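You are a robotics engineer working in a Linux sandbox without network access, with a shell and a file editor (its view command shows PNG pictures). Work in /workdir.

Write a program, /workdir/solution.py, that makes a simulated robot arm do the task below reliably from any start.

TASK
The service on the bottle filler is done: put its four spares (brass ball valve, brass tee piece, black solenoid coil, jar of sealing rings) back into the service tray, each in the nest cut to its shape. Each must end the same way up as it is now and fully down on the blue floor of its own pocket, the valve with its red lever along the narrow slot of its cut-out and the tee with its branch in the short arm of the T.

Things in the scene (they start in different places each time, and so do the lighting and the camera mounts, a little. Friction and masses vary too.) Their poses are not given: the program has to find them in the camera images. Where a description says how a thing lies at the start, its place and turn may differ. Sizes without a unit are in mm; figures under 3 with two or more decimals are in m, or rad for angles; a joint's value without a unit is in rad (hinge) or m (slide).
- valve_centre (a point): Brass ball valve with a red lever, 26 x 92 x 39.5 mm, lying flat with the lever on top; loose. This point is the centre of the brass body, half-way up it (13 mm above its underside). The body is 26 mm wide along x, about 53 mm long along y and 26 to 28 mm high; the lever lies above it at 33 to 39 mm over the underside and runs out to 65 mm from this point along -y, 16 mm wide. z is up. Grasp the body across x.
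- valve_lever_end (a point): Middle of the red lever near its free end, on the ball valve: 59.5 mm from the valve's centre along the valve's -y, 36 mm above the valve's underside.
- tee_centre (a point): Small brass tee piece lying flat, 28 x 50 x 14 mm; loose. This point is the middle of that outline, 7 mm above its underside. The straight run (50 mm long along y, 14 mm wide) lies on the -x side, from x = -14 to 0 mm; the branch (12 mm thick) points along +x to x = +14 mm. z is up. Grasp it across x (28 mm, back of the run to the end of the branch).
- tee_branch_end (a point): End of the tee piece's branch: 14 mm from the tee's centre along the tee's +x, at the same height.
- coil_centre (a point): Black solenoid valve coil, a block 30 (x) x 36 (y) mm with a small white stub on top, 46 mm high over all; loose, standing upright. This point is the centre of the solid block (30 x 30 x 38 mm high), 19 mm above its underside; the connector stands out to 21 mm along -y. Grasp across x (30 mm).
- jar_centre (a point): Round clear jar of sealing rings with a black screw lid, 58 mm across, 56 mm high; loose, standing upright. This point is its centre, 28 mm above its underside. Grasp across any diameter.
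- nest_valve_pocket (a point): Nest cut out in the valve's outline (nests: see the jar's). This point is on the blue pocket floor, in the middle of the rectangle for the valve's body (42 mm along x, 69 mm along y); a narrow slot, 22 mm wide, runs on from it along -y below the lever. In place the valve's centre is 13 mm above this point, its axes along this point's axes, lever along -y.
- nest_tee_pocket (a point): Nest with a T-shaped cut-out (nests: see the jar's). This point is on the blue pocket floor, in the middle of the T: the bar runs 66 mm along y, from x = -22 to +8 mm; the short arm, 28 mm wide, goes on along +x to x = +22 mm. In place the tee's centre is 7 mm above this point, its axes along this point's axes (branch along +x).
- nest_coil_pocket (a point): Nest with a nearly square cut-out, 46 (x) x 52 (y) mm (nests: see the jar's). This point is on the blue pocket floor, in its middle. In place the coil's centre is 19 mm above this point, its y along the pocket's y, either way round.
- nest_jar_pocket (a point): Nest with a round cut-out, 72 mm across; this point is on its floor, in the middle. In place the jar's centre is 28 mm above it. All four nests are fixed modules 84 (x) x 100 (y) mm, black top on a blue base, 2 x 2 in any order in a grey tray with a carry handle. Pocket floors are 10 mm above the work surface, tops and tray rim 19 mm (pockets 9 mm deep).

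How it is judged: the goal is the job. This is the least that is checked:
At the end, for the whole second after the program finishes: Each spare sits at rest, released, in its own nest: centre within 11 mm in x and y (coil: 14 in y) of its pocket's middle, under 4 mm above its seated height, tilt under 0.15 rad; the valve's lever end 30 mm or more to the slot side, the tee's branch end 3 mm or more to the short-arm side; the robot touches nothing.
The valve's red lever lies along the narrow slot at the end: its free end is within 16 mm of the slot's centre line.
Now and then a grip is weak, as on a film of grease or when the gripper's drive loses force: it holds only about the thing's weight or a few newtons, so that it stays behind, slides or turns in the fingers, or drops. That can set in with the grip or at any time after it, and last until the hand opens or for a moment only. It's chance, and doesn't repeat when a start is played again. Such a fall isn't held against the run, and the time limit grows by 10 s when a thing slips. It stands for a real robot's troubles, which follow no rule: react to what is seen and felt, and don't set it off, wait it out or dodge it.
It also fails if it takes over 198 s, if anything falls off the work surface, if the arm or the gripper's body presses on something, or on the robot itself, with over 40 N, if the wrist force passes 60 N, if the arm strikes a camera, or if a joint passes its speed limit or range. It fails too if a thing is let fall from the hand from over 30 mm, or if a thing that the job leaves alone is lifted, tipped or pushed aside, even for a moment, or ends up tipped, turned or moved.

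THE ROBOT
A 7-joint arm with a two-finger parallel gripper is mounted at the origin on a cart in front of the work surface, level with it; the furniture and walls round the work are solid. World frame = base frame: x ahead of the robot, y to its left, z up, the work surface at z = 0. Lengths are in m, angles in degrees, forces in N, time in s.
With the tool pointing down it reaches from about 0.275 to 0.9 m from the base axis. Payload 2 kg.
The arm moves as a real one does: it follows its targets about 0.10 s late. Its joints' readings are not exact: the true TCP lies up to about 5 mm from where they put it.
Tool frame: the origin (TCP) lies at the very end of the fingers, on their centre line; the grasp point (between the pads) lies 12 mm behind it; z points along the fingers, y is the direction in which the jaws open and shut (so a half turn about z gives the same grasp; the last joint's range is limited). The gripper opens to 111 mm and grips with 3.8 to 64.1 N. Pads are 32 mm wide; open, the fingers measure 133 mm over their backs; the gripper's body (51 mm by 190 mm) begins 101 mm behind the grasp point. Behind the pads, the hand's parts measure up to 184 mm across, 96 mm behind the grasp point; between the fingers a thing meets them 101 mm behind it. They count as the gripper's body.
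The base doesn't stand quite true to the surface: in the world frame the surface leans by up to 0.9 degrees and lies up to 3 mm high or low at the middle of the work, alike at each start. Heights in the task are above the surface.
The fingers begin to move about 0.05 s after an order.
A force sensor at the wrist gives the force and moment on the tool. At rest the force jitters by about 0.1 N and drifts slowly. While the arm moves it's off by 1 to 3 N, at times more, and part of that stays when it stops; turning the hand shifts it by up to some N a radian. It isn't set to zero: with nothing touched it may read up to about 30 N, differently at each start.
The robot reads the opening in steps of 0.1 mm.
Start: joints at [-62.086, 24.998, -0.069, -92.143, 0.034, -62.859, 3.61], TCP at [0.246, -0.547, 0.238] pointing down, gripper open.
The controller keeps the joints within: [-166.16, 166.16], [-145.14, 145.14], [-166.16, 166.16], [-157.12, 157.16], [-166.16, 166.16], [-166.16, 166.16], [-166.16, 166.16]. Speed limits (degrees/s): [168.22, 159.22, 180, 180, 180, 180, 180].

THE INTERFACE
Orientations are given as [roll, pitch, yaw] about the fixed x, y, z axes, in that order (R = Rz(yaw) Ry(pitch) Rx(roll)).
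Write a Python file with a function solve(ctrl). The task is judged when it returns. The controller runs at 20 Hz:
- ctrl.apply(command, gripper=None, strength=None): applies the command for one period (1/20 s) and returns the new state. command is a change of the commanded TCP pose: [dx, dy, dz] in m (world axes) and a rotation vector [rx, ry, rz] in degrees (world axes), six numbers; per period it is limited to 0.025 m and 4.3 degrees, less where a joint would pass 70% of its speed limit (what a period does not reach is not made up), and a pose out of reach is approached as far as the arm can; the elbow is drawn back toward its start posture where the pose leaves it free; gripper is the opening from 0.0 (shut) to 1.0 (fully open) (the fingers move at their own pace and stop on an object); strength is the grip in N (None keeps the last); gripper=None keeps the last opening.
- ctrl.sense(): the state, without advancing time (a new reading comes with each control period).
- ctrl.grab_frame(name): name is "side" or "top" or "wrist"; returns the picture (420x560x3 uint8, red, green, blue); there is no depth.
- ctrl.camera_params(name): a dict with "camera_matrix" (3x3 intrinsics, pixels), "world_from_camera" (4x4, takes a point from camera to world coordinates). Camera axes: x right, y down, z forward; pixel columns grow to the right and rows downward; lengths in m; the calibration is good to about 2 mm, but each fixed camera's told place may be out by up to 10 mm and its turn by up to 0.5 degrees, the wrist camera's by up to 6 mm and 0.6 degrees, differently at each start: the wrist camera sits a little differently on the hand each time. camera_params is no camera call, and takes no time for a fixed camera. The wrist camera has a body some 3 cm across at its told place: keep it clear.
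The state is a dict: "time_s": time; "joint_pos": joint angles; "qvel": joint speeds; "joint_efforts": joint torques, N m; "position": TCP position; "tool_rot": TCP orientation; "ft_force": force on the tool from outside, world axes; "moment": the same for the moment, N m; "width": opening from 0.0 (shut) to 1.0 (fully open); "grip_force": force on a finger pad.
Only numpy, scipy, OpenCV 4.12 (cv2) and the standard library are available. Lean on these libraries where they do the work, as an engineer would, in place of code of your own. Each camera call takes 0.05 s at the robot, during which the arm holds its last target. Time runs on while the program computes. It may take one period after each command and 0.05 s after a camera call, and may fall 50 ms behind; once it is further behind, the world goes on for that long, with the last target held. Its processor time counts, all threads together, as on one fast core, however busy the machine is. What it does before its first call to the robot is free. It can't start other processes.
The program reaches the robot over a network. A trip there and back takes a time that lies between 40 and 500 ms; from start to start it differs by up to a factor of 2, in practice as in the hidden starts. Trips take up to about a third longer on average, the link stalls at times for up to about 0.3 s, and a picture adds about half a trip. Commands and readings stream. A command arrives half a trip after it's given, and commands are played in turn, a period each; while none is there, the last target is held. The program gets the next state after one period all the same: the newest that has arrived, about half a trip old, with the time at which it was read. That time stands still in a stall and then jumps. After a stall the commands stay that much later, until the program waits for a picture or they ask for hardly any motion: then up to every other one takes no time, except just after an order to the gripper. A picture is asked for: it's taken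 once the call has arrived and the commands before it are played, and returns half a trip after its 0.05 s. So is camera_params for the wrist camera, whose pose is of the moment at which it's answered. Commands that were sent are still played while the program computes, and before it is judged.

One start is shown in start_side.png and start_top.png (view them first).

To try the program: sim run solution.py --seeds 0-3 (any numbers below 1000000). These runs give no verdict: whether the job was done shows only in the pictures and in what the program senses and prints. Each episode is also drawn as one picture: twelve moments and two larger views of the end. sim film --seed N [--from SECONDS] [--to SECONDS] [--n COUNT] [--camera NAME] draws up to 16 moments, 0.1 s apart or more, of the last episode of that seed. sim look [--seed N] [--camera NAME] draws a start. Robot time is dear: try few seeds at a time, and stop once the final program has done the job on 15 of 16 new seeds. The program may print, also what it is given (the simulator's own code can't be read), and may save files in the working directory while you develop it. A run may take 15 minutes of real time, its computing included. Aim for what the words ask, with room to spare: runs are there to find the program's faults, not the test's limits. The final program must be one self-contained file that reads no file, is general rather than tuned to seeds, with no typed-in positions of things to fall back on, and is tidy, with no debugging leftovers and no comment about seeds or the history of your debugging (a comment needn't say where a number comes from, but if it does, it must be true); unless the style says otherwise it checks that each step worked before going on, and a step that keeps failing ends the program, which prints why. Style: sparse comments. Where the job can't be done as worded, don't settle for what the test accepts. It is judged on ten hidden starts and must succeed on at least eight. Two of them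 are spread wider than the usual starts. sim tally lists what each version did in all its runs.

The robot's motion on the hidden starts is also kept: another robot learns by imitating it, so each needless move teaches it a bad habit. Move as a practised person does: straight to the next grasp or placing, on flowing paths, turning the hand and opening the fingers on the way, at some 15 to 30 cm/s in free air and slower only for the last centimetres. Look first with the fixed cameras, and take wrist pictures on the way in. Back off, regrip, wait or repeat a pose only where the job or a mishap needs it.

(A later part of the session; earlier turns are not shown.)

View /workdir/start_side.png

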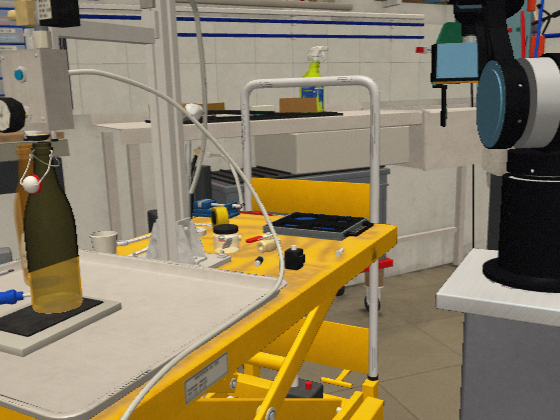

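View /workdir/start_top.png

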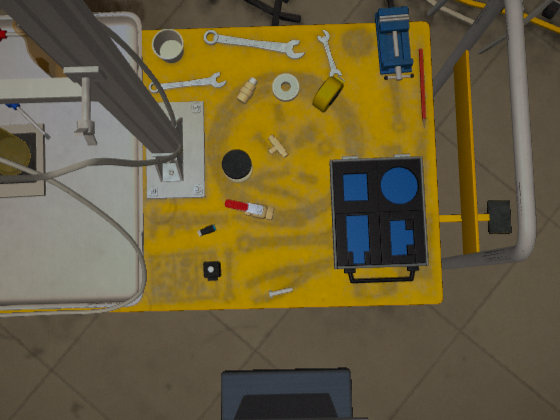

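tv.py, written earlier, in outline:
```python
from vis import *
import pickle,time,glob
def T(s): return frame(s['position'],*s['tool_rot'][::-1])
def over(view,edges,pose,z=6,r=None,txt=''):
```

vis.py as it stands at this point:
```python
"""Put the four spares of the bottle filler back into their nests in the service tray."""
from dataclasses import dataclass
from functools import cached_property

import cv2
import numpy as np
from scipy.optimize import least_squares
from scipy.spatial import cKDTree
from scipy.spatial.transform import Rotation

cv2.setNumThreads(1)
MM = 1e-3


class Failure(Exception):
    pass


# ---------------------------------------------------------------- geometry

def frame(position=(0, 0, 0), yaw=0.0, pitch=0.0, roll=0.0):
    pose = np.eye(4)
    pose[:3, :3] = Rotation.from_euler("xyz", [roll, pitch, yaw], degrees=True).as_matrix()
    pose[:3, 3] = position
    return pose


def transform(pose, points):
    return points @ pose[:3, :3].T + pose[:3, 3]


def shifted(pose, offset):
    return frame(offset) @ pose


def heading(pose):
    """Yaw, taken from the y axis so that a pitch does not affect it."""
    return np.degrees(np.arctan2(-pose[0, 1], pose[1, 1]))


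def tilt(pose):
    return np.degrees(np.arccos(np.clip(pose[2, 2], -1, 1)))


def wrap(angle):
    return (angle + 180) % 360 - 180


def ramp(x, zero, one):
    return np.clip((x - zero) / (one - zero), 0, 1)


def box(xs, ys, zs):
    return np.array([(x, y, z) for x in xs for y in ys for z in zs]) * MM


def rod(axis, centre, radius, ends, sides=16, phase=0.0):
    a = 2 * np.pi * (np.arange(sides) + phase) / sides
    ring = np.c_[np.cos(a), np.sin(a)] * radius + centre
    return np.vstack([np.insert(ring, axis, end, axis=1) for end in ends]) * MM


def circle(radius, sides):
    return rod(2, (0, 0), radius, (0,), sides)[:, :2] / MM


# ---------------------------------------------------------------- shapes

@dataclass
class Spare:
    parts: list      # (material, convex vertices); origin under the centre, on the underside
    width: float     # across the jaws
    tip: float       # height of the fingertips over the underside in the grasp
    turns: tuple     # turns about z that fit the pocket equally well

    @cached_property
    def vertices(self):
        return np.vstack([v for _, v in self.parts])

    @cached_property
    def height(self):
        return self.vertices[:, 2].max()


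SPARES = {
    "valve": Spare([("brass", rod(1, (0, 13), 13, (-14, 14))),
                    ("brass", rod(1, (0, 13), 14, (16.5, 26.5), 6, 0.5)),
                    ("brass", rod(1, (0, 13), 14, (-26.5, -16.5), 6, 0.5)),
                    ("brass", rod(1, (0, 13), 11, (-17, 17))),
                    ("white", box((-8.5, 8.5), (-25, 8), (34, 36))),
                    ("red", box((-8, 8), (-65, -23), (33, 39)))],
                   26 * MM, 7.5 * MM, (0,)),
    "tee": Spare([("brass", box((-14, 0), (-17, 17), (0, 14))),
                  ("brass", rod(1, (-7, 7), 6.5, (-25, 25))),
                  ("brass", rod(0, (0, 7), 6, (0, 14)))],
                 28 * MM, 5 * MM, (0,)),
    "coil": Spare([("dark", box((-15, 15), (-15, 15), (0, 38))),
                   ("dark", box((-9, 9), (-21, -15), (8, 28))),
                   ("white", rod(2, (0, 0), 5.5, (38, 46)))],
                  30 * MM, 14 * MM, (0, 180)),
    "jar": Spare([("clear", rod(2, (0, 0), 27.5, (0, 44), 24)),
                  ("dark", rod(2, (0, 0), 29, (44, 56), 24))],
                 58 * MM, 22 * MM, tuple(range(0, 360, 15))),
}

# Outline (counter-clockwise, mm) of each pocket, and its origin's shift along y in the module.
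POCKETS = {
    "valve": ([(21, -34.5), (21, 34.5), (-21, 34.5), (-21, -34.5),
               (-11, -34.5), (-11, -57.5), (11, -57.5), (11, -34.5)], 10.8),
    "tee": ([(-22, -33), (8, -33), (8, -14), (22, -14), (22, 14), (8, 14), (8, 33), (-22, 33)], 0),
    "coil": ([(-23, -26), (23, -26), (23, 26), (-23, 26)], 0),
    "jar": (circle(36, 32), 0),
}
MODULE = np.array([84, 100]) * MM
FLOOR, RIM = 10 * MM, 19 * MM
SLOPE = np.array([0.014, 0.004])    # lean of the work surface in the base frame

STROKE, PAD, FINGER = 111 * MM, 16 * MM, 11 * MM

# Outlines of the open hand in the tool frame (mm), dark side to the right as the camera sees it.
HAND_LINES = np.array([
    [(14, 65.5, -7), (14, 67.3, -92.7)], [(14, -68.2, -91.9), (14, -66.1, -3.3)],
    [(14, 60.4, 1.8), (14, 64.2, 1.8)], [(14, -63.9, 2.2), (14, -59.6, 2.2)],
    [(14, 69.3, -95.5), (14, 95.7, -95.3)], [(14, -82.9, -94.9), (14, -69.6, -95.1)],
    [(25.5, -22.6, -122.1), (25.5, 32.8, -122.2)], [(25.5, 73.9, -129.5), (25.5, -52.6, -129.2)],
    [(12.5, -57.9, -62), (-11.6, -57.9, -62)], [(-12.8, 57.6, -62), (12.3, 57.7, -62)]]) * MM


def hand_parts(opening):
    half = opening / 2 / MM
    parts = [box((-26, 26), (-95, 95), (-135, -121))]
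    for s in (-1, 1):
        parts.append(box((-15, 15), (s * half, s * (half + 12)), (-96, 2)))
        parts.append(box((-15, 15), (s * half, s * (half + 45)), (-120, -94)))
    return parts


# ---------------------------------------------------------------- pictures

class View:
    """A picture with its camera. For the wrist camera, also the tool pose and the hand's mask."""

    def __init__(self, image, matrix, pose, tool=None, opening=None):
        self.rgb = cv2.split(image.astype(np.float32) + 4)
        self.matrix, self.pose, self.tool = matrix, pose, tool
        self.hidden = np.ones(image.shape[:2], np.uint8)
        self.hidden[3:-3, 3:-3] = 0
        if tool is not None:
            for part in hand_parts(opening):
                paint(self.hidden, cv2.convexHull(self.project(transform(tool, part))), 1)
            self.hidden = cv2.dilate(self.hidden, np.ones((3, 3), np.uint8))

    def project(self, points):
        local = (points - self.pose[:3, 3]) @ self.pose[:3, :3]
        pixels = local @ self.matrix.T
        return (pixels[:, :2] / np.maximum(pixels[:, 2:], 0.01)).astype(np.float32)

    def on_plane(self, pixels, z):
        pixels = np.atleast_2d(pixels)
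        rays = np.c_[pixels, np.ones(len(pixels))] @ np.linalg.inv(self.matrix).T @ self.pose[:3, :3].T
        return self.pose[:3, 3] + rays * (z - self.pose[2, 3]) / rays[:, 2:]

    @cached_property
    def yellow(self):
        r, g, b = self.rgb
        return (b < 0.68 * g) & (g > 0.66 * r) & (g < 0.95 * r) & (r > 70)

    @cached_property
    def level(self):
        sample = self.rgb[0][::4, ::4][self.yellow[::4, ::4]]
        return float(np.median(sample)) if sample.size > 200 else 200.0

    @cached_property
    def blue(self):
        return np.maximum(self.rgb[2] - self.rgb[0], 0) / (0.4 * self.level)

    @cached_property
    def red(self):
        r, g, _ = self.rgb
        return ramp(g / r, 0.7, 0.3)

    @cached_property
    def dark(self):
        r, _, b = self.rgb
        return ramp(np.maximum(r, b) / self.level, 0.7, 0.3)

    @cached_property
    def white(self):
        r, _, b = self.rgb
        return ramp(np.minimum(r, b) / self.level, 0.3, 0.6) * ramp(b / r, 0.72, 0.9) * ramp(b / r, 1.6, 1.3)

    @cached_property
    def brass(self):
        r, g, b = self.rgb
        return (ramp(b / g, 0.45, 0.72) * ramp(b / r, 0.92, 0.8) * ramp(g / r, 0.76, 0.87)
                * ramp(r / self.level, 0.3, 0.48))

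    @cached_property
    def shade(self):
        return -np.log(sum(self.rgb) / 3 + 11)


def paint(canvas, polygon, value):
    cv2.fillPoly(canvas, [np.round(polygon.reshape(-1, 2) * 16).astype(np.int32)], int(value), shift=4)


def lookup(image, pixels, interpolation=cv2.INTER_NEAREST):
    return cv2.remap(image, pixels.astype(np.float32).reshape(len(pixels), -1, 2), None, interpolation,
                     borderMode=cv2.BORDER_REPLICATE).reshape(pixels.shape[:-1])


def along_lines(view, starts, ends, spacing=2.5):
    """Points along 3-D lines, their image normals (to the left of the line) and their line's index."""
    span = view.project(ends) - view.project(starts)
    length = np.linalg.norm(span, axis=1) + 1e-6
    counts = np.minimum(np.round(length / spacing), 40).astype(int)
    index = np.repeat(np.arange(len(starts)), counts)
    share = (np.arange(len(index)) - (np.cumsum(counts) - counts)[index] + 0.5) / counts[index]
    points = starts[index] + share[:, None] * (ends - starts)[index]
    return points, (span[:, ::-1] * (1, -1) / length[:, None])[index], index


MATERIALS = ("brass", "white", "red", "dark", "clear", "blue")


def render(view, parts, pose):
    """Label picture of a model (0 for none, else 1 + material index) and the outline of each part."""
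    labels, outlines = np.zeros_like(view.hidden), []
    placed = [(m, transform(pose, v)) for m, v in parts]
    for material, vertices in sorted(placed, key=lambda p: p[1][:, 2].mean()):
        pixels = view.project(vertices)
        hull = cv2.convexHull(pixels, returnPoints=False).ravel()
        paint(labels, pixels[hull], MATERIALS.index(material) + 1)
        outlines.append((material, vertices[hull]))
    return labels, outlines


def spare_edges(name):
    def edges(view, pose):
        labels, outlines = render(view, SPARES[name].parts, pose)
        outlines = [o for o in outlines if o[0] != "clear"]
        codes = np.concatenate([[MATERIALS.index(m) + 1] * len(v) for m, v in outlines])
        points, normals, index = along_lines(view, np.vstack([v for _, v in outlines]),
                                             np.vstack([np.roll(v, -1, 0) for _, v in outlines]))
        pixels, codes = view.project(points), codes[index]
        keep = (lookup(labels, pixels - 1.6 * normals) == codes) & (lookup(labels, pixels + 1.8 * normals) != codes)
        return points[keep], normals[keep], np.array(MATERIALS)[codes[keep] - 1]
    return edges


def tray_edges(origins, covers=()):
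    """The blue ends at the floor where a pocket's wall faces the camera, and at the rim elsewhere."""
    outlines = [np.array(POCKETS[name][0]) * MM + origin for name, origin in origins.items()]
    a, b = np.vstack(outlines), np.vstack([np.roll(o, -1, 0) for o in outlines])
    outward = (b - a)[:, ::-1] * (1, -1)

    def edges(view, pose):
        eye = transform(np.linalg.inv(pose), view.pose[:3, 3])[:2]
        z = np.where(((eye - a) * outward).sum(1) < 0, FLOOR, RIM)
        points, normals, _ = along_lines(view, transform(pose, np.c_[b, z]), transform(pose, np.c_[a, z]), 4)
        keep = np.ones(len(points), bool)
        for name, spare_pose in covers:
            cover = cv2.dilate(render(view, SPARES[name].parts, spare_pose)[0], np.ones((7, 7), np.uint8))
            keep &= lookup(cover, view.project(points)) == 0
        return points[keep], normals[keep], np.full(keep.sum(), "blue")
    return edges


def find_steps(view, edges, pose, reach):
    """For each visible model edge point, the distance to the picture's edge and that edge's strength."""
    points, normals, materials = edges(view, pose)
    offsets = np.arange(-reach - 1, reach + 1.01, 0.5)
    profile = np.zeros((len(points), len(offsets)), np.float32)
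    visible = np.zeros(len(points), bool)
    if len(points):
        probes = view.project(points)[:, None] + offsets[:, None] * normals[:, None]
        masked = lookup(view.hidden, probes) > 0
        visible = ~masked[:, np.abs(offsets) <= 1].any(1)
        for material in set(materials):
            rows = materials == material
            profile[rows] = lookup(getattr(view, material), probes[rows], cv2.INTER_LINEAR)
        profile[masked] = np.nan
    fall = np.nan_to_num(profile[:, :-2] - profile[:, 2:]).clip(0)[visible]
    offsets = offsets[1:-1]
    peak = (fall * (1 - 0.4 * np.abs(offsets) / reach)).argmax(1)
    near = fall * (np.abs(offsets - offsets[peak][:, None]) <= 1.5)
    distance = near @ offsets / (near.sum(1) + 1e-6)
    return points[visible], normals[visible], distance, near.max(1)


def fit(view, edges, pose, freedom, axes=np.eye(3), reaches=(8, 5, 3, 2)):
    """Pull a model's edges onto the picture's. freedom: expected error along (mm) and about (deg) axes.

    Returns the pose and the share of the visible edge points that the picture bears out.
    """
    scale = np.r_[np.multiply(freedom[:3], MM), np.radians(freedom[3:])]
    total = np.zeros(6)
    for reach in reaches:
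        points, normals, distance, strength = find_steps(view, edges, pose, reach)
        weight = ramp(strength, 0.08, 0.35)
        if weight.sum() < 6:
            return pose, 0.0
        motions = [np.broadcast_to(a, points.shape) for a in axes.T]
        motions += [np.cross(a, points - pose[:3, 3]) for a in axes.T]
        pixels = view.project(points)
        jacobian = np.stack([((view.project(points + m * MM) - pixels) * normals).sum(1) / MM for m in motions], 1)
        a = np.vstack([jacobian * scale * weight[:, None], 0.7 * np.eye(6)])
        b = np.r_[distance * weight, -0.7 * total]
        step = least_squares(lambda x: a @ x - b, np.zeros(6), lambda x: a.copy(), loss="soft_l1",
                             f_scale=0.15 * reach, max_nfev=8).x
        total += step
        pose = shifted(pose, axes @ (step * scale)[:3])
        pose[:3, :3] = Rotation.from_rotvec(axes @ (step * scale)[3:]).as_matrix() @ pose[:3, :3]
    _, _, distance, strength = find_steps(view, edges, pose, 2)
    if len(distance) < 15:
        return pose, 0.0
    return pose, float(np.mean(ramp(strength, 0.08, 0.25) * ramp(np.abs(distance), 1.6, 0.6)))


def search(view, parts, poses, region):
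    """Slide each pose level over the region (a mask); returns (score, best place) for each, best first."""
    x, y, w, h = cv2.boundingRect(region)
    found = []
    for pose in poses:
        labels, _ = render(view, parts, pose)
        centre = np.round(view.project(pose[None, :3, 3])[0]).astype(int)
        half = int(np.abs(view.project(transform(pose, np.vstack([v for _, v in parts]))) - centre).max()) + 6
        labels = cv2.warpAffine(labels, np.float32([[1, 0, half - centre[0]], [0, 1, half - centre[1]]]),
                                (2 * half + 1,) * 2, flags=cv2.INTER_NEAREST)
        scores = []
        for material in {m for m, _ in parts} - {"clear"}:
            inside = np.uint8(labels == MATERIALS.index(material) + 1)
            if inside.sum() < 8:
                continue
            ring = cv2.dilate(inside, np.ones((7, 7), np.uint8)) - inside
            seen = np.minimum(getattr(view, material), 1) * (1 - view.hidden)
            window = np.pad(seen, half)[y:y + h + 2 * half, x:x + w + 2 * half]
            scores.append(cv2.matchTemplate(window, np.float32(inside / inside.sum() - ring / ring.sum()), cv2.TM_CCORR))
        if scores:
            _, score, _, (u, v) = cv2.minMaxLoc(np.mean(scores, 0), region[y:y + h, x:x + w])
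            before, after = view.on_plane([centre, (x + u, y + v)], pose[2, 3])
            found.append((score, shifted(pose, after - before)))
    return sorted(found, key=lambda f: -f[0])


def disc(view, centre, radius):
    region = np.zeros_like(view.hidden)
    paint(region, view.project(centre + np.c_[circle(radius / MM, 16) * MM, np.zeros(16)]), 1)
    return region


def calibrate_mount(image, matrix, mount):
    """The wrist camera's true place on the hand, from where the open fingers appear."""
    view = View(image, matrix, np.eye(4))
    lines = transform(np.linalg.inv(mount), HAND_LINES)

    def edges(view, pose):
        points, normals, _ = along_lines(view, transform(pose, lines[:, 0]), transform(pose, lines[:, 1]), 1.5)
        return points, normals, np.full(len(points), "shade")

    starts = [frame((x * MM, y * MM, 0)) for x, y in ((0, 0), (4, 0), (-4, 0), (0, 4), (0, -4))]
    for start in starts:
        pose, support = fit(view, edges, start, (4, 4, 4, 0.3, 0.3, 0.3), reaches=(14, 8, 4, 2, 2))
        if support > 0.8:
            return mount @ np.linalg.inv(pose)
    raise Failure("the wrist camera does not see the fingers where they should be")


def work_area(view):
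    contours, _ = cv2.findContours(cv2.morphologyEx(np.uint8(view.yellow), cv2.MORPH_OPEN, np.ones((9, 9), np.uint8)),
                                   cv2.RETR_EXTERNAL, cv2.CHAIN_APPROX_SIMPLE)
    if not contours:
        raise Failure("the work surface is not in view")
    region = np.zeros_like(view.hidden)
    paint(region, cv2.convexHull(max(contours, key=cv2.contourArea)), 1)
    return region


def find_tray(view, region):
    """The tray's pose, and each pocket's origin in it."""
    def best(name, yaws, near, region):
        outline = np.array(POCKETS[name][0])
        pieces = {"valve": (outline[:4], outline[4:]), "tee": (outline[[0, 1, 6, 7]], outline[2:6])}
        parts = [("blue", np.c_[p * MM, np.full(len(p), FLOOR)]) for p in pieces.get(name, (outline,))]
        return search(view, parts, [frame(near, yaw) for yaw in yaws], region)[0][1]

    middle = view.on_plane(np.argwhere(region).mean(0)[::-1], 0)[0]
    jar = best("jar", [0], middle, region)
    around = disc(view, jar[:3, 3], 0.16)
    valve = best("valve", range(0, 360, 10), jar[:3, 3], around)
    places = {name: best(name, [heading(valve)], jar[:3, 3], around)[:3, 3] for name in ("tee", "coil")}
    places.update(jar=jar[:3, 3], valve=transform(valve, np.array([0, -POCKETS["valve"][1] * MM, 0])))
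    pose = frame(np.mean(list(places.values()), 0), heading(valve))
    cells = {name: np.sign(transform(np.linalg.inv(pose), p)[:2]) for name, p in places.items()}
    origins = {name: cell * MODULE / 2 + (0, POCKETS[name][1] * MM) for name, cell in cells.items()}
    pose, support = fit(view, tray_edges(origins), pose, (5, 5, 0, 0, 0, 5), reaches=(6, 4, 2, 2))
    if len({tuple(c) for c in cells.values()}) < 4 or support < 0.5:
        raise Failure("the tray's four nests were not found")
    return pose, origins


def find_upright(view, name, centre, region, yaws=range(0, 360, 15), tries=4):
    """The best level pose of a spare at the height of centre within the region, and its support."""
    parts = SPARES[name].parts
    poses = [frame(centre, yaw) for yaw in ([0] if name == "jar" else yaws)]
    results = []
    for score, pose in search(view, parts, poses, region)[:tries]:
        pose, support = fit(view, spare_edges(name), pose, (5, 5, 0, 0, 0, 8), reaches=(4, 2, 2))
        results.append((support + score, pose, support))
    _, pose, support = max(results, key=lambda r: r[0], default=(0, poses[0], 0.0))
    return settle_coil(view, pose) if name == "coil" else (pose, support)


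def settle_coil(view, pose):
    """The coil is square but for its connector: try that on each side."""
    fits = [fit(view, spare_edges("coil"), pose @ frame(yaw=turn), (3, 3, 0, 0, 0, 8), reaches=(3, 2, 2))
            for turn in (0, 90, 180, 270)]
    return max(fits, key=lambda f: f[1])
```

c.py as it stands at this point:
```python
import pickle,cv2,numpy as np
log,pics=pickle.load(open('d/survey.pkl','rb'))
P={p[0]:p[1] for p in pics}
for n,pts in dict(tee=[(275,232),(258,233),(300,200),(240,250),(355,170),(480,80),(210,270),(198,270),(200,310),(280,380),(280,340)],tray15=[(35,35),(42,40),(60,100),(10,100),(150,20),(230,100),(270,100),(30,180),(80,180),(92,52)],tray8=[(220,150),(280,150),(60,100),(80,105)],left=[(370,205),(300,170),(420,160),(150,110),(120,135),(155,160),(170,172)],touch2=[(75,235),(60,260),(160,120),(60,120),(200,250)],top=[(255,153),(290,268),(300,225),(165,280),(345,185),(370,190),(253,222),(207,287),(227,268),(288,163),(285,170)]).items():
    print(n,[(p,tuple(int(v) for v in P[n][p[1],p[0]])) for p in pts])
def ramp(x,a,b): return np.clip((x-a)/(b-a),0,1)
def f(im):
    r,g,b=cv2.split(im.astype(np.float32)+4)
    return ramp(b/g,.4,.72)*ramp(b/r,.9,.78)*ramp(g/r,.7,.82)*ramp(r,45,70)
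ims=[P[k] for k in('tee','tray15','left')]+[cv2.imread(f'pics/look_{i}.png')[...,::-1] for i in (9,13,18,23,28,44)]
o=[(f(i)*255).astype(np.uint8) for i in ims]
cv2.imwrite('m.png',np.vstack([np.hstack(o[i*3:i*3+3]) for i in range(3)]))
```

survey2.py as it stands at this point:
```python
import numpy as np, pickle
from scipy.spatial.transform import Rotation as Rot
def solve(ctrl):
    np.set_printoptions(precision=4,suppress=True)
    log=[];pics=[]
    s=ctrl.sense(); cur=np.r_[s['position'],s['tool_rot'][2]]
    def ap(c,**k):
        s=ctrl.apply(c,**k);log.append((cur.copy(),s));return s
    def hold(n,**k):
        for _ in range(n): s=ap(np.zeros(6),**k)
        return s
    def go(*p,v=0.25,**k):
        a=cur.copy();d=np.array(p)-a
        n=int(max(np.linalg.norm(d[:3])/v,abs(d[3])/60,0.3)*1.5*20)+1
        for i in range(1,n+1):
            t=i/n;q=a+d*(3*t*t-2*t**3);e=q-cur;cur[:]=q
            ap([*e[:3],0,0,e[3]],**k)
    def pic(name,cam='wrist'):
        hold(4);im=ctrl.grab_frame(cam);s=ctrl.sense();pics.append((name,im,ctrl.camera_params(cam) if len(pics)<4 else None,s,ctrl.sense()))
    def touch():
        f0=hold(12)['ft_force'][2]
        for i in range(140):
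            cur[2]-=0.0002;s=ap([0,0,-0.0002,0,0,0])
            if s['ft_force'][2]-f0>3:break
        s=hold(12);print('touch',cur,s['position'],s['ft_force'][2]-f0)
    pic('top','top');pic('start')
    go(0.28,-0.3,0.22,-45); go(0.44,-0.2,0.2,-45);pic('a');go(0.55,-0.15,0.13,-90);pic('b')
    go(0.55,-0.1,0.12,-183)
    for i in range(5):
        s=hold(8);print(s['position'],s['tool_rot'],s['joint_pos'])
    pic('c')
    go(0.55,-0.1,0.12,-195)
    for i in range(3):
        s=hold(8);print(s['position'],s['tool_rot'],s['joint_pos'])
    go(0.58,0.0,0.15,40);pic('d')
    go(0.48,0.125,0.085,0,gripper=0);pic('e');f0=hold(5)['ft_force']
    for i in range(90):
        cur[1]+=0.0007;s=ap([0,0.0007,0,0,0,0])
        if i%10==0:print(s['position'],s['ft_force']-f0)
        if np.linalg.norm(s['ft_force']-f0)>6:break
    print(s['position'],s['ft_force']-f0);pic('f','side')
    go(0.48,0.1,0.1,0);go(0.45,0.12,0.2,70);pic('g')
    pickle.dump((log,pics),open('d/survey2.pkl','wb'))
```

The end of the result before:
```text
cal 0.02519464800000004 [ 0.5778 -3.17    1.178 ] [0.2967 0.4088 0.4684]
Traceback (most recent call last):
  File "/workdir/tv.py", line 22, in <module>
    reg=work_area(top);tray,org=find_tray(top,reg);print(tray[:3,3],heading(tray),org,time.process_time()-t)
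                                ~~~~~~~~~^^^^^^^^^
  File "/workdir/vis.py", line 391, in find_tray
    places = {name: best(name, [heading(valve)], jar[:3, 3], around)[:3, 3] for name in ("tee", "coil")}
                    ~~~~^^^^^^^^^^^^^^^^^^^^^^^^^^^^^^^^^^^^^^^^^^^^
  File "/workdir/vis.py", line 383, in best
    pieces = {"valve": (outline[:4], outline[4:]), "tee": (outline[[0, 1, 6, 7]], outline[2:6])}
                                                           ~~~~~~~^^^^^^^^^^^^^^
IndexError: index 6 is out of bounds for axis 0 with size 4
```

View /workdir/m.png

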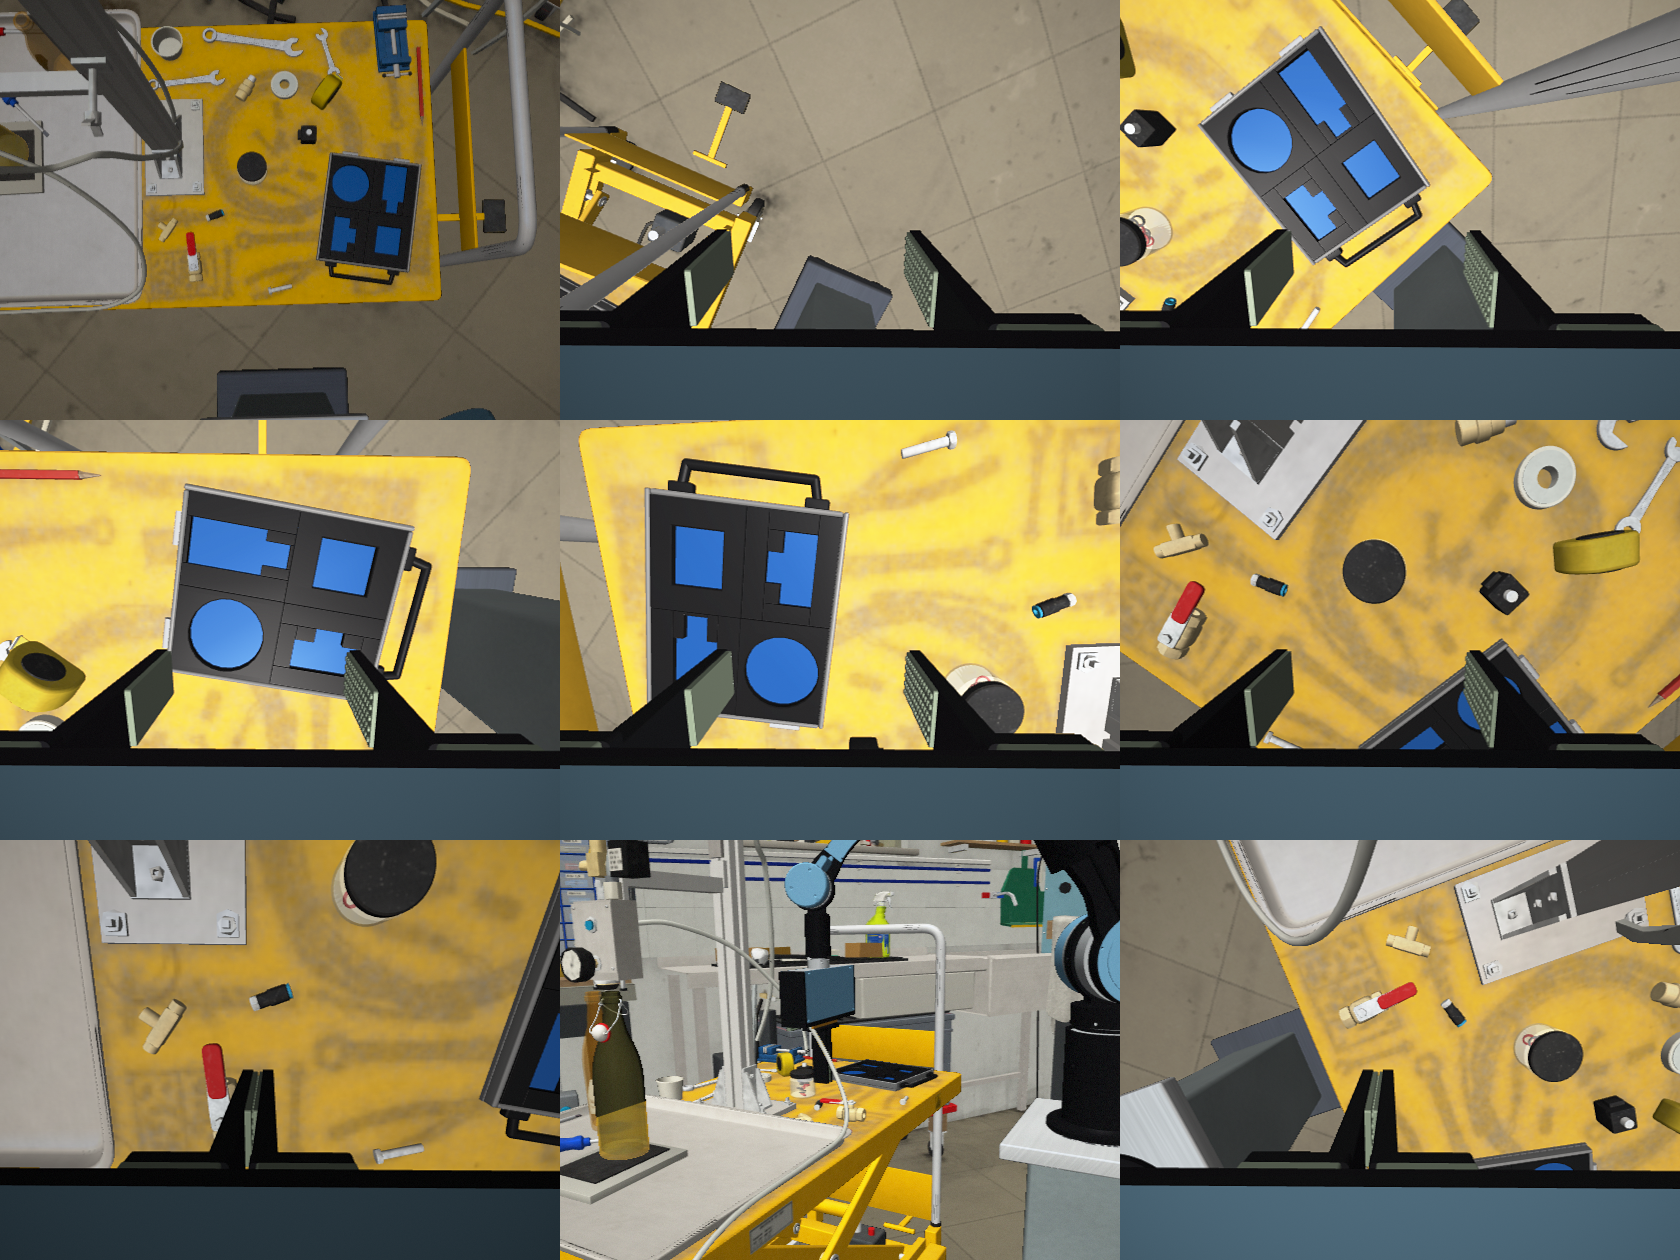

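```bash
cd /workdir; python3 - <<'E'
s=open('vis.py').read()
a=s.index('        pieces = {"valve"');b=s.index('        return search(view, parts, [frame(near')
s=s[:a]+'        parts = [("blue", np.c_[outline * MM, np.full(len(outline), FLOOR)])]\n'+s[b:]
s=s.replace('hull = cv2.convexHull(pixels, returnPoints=False).ravel()','hull = slice(None) if material == "blue" else cv2.convexHull(pixels, returnPoints=False).ravel()')
open('vis.py','w').write(s)
E
python3 tv.py
```

View /workdir/m.png

```text
cal 0.02131371500000001 [ 0.5778 -3.17    1.178 ] [0.2967 0.4088 0.4684]
[ 0.554 -0.148  0.   ] -101.51739429623937 {'tee': array([ 0.042, -0.05 ]), 'coil': array([0.042, 0.05 ]), 'jar': array([-0.042,  0.05 ]), 'valve': array([-0.042 , -0.0392])} 0.046997363999999875
valve [0.4553 0.1071 0.    ] -130.76816986432746 0.9285489439368414 0.17608500300000007
tee [0.6822 0.063  0.    ] 31.859966816160636 0.9538147946821164 0.07765909999999998
coil [ 0.6494 -0.0063  0.    ] 127.97695877244692 0.9071295566031298 0.11794169500000007
jar [0.5371 0.059  0.    ] 0.0032336423642794036 0.881376542067149 0.007818118999999957
tray15 tray [ 0.5466 -0.1505  0.0044] -101.42504027738701 0.99 [-0.003   0.0054] 0.019091572
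     valve [0.447  0.1039 0.0041] -131.2 0.75 0.011
     tee [0.673  0.0593 0.0071] 32.0 0.61 0.006
     coil [ 0.6406 -0.0099  0.0063] 135.1 0.59 0.024
     jar [0.5289 0.058  0.005 ] 2.6 0.6 0.006
tray8 tray [ 0.5483 -0.151   0.007 ] -101.41248235857519 0.97 [-0.0021  0.0125] 0.010736272000000158
     coil [ 0.6424 -0.0087  0.0063] -42.0 0.47 0.031
     jar [0.5293 0.0592 0.005 ] 1.8 0.97 0.007
tray8b tray [ 0.5467 -0.1505  0.0038] -101.25370913807201 0.97 [-0.0018  0.005 ] 0.010287091999999998
     coil [ 0.6403 -0.0094  0.0063] -48.2 0.6 0.028
left tray [ 0.5462 -0.1511  0.0046] -101.53837031755957 0.88 [-0.0026  0.005 ] 0.007219387999999993
     valve [0.4474 0.1015 0.0041] -130.9 0.66 0.01
     tee [0.6724 0.058  0.0071] 32.5 0.94 0.007
     jar [0.529  0.0534 0.005 ] -0.6 0.32 0.008
left2 tray [ 0.5447 -0.1521  0.0047] -101.72957085461024 0.99 [-0.0009  0.0092] 0.009255369999999985
     valve [0.4475 0.1008 0.0041] -131.1 0.76 0.01
     tee [0.6723 0.0563 0.0071] 32.1 0.76 0.007
     coil [ 0.6395 -0.0122  0.0063] 130.4 0.64 0.026
     jar [0.5283 0.0522 0.005 ] -2.4 0.33 0.007
valve tray [ 0.5475 -0.1492  0.0081] -101.37494124588407 0.94 [0.0006 0.0053] 0.008356239000000043
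     valve [0.4479 0.1033 0.0041] -130.8 0.77 0.01
     jar [0.5291 0.056  0.005 ] -0.4 0.3 0.009
jar tray [ 0.5468 -0.1498  0.0043] -101.22718188225109 0.92 [0.0016 0.0058] 0.00975276199999997
     valve [0.4461 0.1041 0.0041] -130.1 0.83 0.01
     tee [0.6725 0.0608 0.0071] 32.2 0.84 0.007
     coil [ 0.6405 -0.008   0.0063] 129.5 0.62 0.025
     jar [0.5279 0.0564 0.005 ] -1.5 0.26 0.008
coil tray [ 0.5466 -0.1505  0.0044] -101.42461939160852 0.0 [-0.0025  0.0048] 0.0017441019999999696
     valve [0.4454 0.1053 0.0041] -128.3 0.65 0.01
     tee [0.6731 0.0601 0.0071] 32.2 0.93 0.007
     coil [ 0.6405 -0.0091  0.0063] 129.8 0.64 0.03
     jar [0.5268 0.0551 0.005 ] -2.2 0.61 0.008
tee tray [ 0.5466 -0.1498  0.006 ] -101.42797659809287 0.97 [0.0107 0.0068] 0.011247983000000072
     tee [0.673  0.0609 0.0071] 32.3 0.99 0.008
     coil [ 0.6406 -0.0082  0.0063] 129.2 0.56 0.028
touch1 tray [ 0.5466 -0.1505  0.0044] -101.42461939160852 0.0 [-0.0025  0.0048] 0.0018875920000001045
touch2 tray [ 0.5467 -0.1505  0.0039] -101.42873468674146 0.87 [0.0019 0.0064] 0.010784942999999991
     valve [0.4469 0.104  0.0041] -130.7 0.65 0.011
     jar [0.5291 0.0578 0.005 ] 1.4 0.49 0.009
touch3 tray [ 0.5467 -0.1502  0.0038] -101.32774879887947 0.83 [0.0054 0.0101] 0.010246432000000194
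cal 0.015015897000000056 [ 1.9992 -1.114  -1.3557] [ 0.1659 -0.1273 -0.1383]
[ 0.5416 -0.1736  0.    ] -99.5839968580136 {'tee': array([-0.042, -0.05 ]), 'coil': array([ 0.042, -0.05 ]), 'jar': array([-0.042,  0.05 ]), 'valve': array([0.042 , 0.0608])} 0.04903208800000014
valve [0.4451 0.1654 0.    ] 94.96292203296602 0.94612323947682 0.15425509800000015
tee [0.5234 0.2226 0.    ] 54.41414102703729 0.9510808760593099 0.06471732499999971
coil [ 0.6961 -0.0619  0.    ] 175.97627127734012 0.9417256119651363 0.12450553299999978
jar [0.6305 0.0492 0.    ] 0.06209914042580075 0.8188191139663235 0.007602198999999921
a tray [ 0.5303 -0.1784  0.0048] -99.68092524746179 1.0 [-0.0034  0.008 ] 0.018889682000000185
     coil [ 0.6853 -0.0652  0.0075] -6.4 0.58 0.027
     jar [0.6205 0.0435 0.007 ] 0.9 0.97 0.005
b tray [ 0.5315 -0.1789  0.006 ] -99.79490620954348 1.0 [-0.0033  0.0082] 0.008744281000000242
c tray [ 0.5317 -0.1774  0.0041] -99.6031399614382 0.97 [0.001 0.013] 0.008933701000000127
     jar [0.6216 0.0425 0.007 ] 2.8 0.7 0.007
d tray [ 0.531  -0.1778  0.0046] -99.65511326751574 0.96 [-0.0023  0.0076] 0.007264617999999778
     valve [0.4358 0.158  0.0048] 94.4 0.59 0.011
     tee [0.5136 0.2141 0.0062] 54.4 0.75 0.007
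     coil [ 0.6831 -0.0671  0.0075] -179.0 0.58 0.026
     jar [0.6182 0.042  0.007 ] 0.8 0.39 0.006
e tray [ 0.53   -0.1788  0.0061] -99.98483971648847 0.84 [-0.0027  0.0075] 0.00866646900000001
     valve [0.4357 0.1571 0.0048] 93.9 0.53 0.012
     tee [0.5141 0.2128 0.0062] 54.1 0.73 0.007
     jar [0.6205 0.0399 0.007 ] -7.1 0.58 0.007
g tray [ 0.5303 -0.1784  0.0048] -99.67625412176636 0.0 [-0.0028  0.0074] 0.0014664020000001443
     valve [0.436  0.1582 0.0048] 95.3 0.8 0.01
     tee [0.5135 0.2147 0.0062] 54.6 0.99 0.006
     coil [ 0.6839 -0.0676  0.0075] 8.3 0.65 0.027
     jar [0.6187 0.0426 0.007 ] -3.7 0.23 0.006
[-0.0958  3.5585  0.3821] [0.1475 0.0903 0.4174]
[ 1.9999 -1.1154 -1.3571] [ 0.1658 -0.1272 -0.1389]
[-2.7544 -1.433   1.9981] [0.204  0.3461 0.2411]
Traceback (most recent call last):
  File "/workdir/tv.py", line 42, in <module>
    im=cv2.imread(f'pics/look_{i}.png')[...,::-1];M=calibrate_mount(im,K,M0);print((M-M0)[:3,3]*1e3,Rotation.from_matrix(M0[:3,:3].T@M[:3,:3]).as_rotvec(degrees=True))
                                                    ~~~~~~~~~~~~~~~^^^^^^^^^
  File "/workdir/vis.py", line 366, in calibrate_mount
    raise Failure("the wrist camera does not see the fingers where they should be")
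vis.Failure: the wrist camera does not see the fingers where they should be
```

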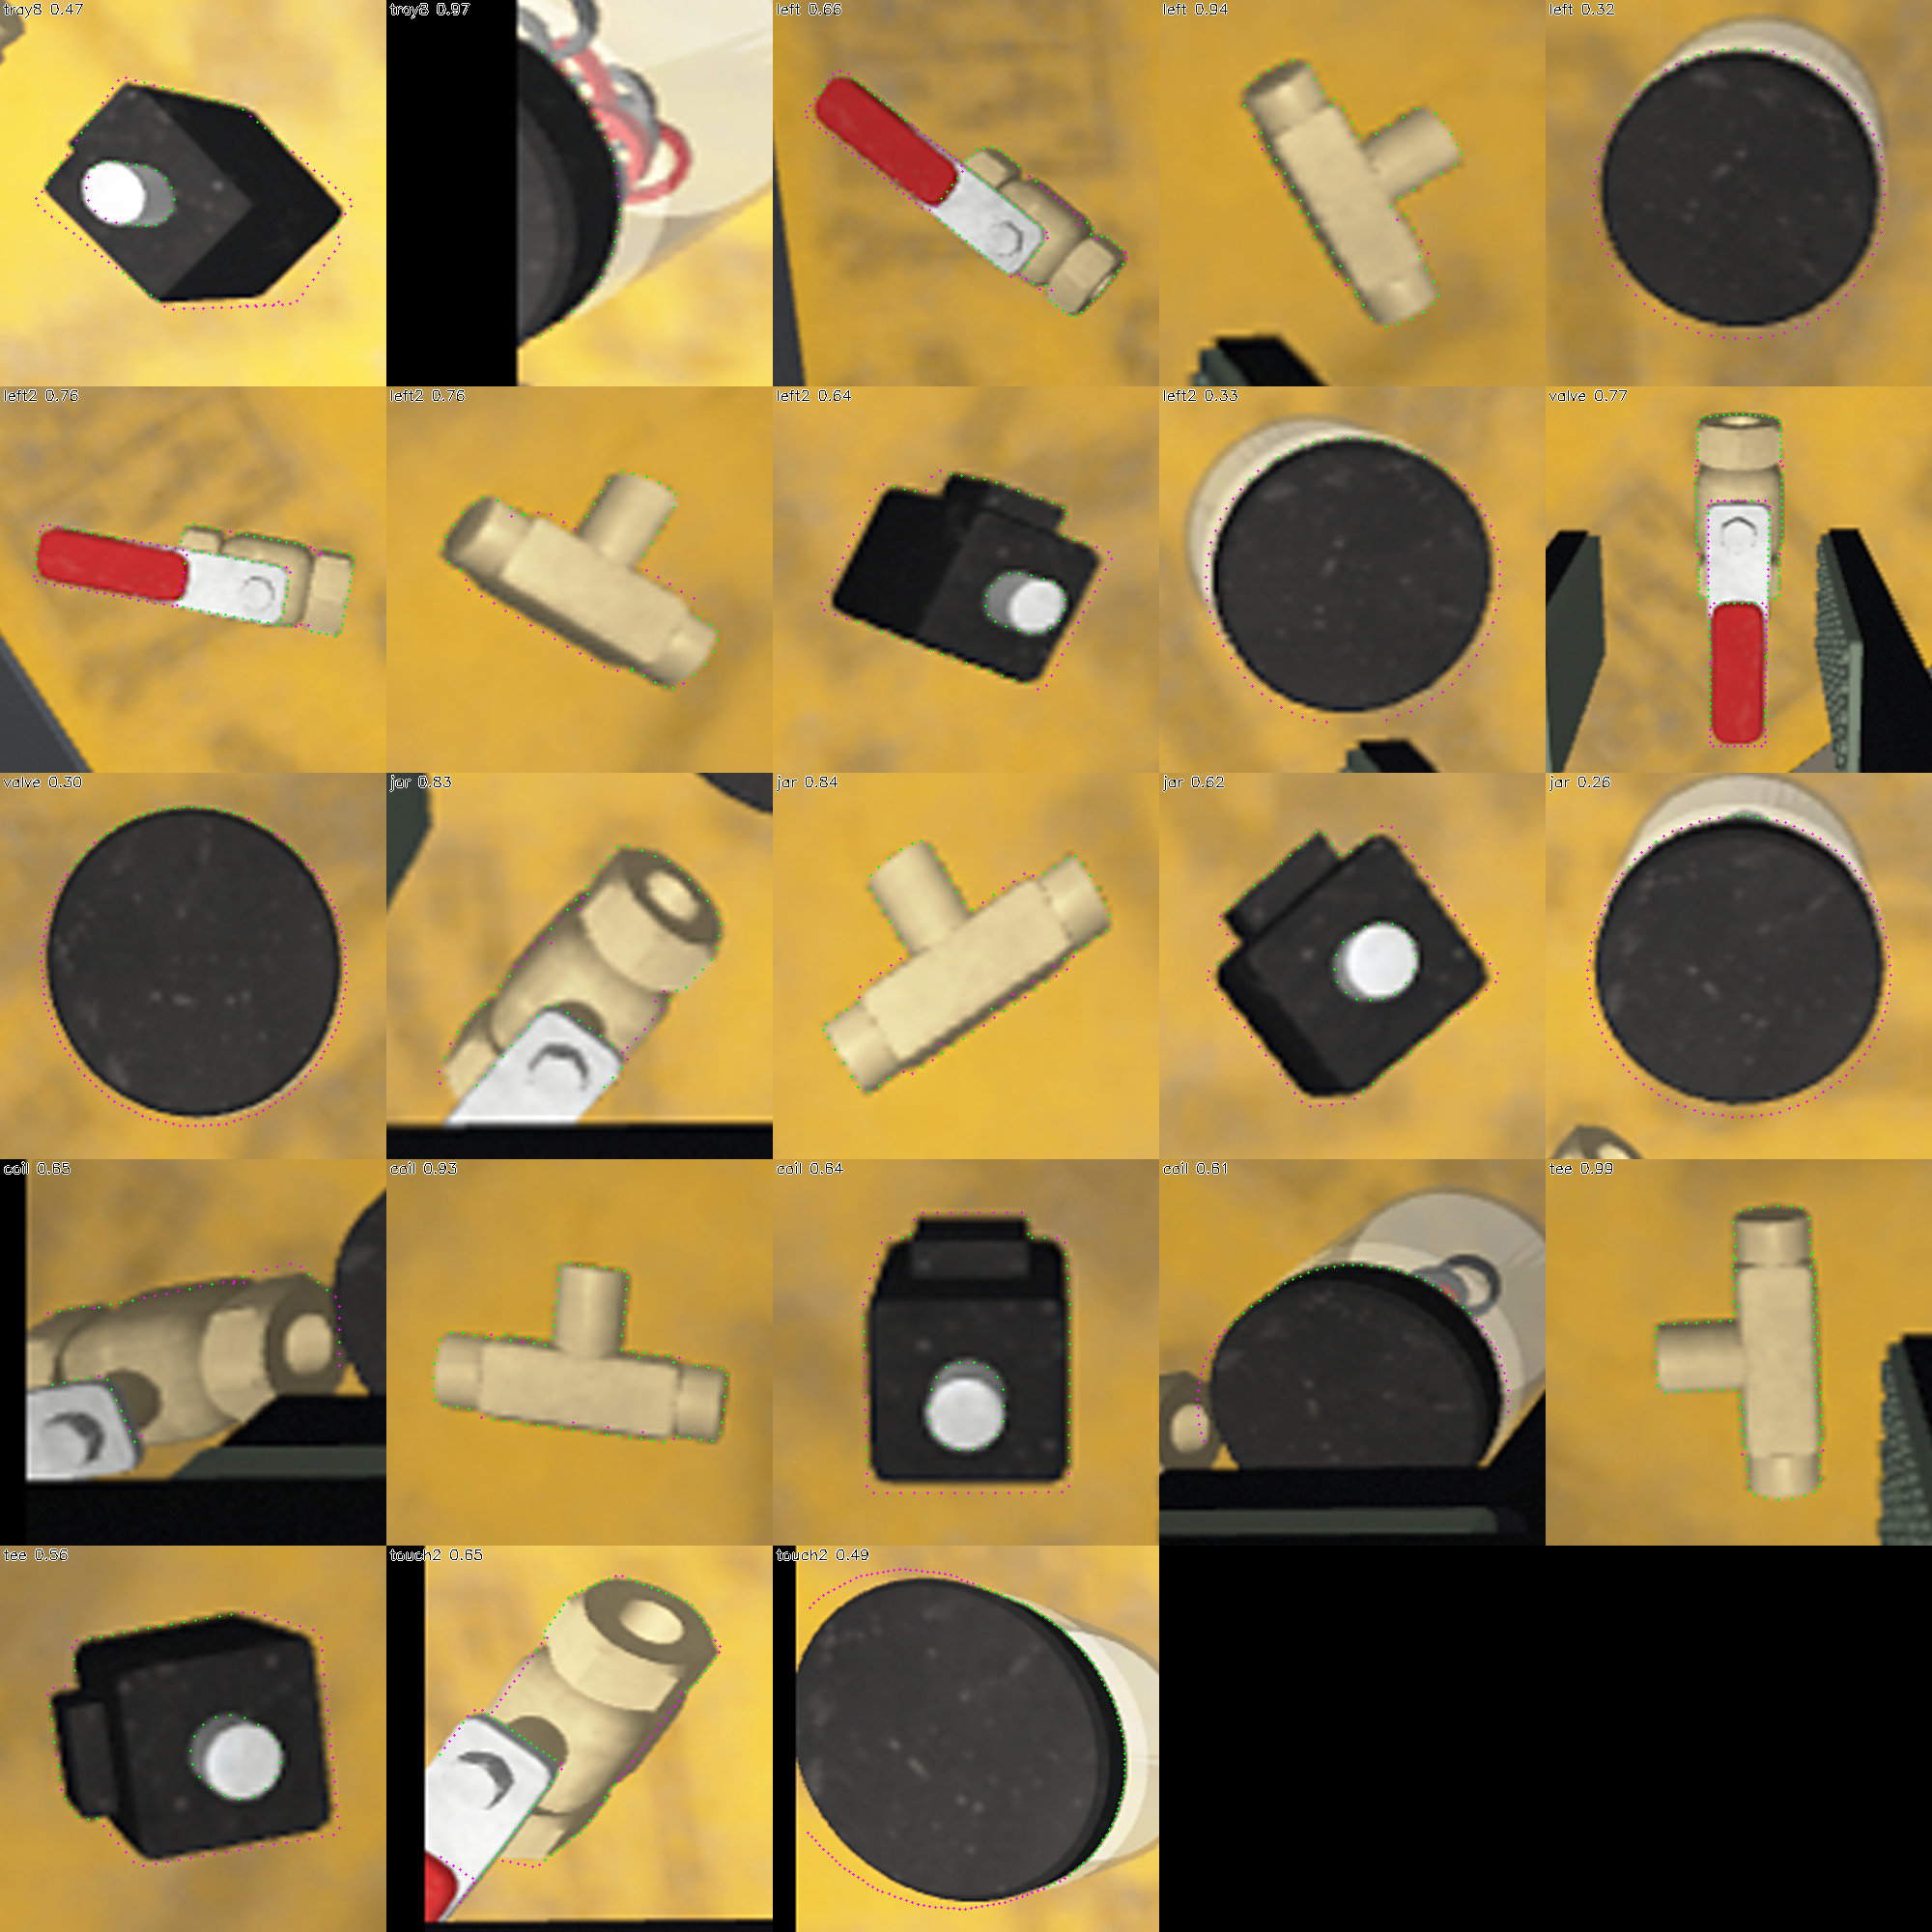

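```bash
cd /workdir; cat > dims.py <<'E'
from tv import *
import vis
def rounded(h,r,zs):
    return np.vstack([rod(2,(x*(h-r),y*(h-r)),r,zs,8) for x in(-1,1) for y in(-1,1)])
B={'coil':(lambda p:[("dark",rounded(p[0],p[1],(p[8],p[2]))),("dark",box((-p[3],p[3]),(-p[4],-14),(p[5],p[6]))),("white",rod(2,(0,0),p[7],(p[2],p[9])))],[14.3,2,38,9,20.5,8,28,5.5,0,46]),
'jar':(lambda p:[("clear",rod(2,(0,0),27,(0,44),24)),("dark",np.vstack([rod(2,(0,0),p[0],(p[1],p[2]),24),rod(2,(0,0),p[3],(56,),24)]))],[28,45,54,27]),
'valve':(lambda p:[("brass", rod(1,(0,13),p[0],(-p[1],p[1]))),("brass",rod(1,(0,13),p[2],(p[3],p[4]),6,.5)),("brass",rod(1,(0,13),p[2],(-p[4],-p[3]),6,.5)),("brass",rod(1,(0,13),p[5],(-17,17))),("white",box((-p[6],p[6]),(-25,p[7]),(p[8]-2,p[8]))),("red",box((-p[9],p[9]),(-p[10],-p[11]),(p[12],p[13])))],[13,14,14,16.5,26.5,11,8.5,8,36,8,65,23,33,39]),
'tee':(lambda p:[("brass",box((-7-p[0],-7+p[0]),(-p[1],p[1]),(7-p[0],7+p[0]))),("brass",rod(1,(-7,7),p[2],(-p[3],p[3]))),("brass",rod(0,(0,7),p[4],(-1,p[5])))],[7,17,6.5,25,6,14])}
D={n:[] for n in B}
for f in ('d/survey.pkl','d/survey2.pkl'):
    log,pics=pickle.load(open(f,'rb'));P={p[0]:p for p in pics}
    K=P['start'][2]['camera_matrix'];M0=np.linalg.inv(T(P['start'][4]))@P['start'][2]['world_from_camera'];M=calibrate_mount(P['start'][1],K,M0)
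    S={'valve':frame((.447,.103,.004),-131),'tee':frame((.673,.06,.007),32),'coil':frame((.6405,-.009,.0063),129.5),'jar':frame((.529,.056,.005))} if 'y.' in f else {'valve':frame((.436,.158,.0048),94.5),'tee':frame((.5135,.214,.0062),54.4),'coil':frame((.684,-.067,.0075),180),'jar':frame((.619,.042,.007))}
    for p in pics[2:]:
        if p[0]=='f':continue
        v=View(p[1],K,T(p[3])@M,T(p[3]),p[3]['width']*STROKE)
        for n,q in S.items():
            u=v.project(q[None,:3,3])
            if 40<u[0,0]<520 and 30<u[0,1]<270 and not lookup(v.hidden,u)[0]:D[n].append((v,fit(v,spare_edges(n),q,(5,5,0,0,0,8))[0]))
for n,(b,p) in B.items():
    def sc(p):
        SPARES[n].parts=b(p);o=[]
        for v,q in D[n]:
            q,s=fit(v,spare_edges(n),q,(5,5,0,0,0,8),reaches=(3,2));_,_,d,st=find_steps(v,spare_edges(n),q,2);o.append((np.mean(np.minimum(d*d,1.5)),s))
        return np.mean(o,0)
    p=np.array(p,float);best=sc(p);print(n,len(D[n]),best)
    for step in (1,.5,.5,.25):
        for i in range(len(p)):
            for sg in (1,-1):
                while True:
                    q=p.copy();q[i]+=sg*step;s=sc(q)
                    if s[0]<best[0]-.002:p,best=q,s
                    else:break
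    print(p,best)
im=cv2.imread('pics/look_48.png')[...,::-1];view=View(im,K,np.eye(4));lines=transform(np.linalg.inv(M0),HAND_LINES)
def edges(view,pose):
    a,n,_=along_lines(view,transform(pose,lines[:,0]),transform(pose,lines[:,1]),1.5);return a,n,np.full(len(a),'shade')
pose,s=fit(view,edges,np.eye(4),(4,4,4,.3,.3,.3),reaches=(14,8,4,2,2));print(pose,s)
p,n,d,st=find_steps(view,edges,pose,2);o=cv2.resize(im[...,::-1],None,fx=3,fy=3)
for q,dd in zip(view.project(p),d):cv2.circle(o,tuple((q*3+1).astype(int).tolist()),1,(0,255,0) if abs(dd)<.8 else (255,0,255),-1)
cv2.imwrite('m.png',o[600:1150])
E
python3 dims.py
```

View /workdir/m.png

```text
coil 9 [0.3862 0.8701]
[14.3   0.75 36.    8.75 20.75 11.   27.    5.5   1.   46.  ] [0.1436 0.9808]
jar 11 [0.1145 0.984 ]
[28. 46. 54. 26.] [0.0747 0.9955]
valve 6 [0.6055 0.7034]
[13.5  14.   14.   16.   26.5  11.    8.75  7.5  35.5   7.   64.5  22.5  34.   38.25] [0.3179 0.8749]
tee 8 [0.3616 0.8656]
[ 6.5 17.5  6.5 24.5  6.  13.5] [0.225  0.9316]
[[ 1.      0.0096  0.0002  0.0002]
 [-0.0096  0.999  -0.0443  0.0041]
 [-0.0006  0.0443  0.999   0.0024]
 [ 0.      0.      0.      1.    ]] 0.49098290356268354
```

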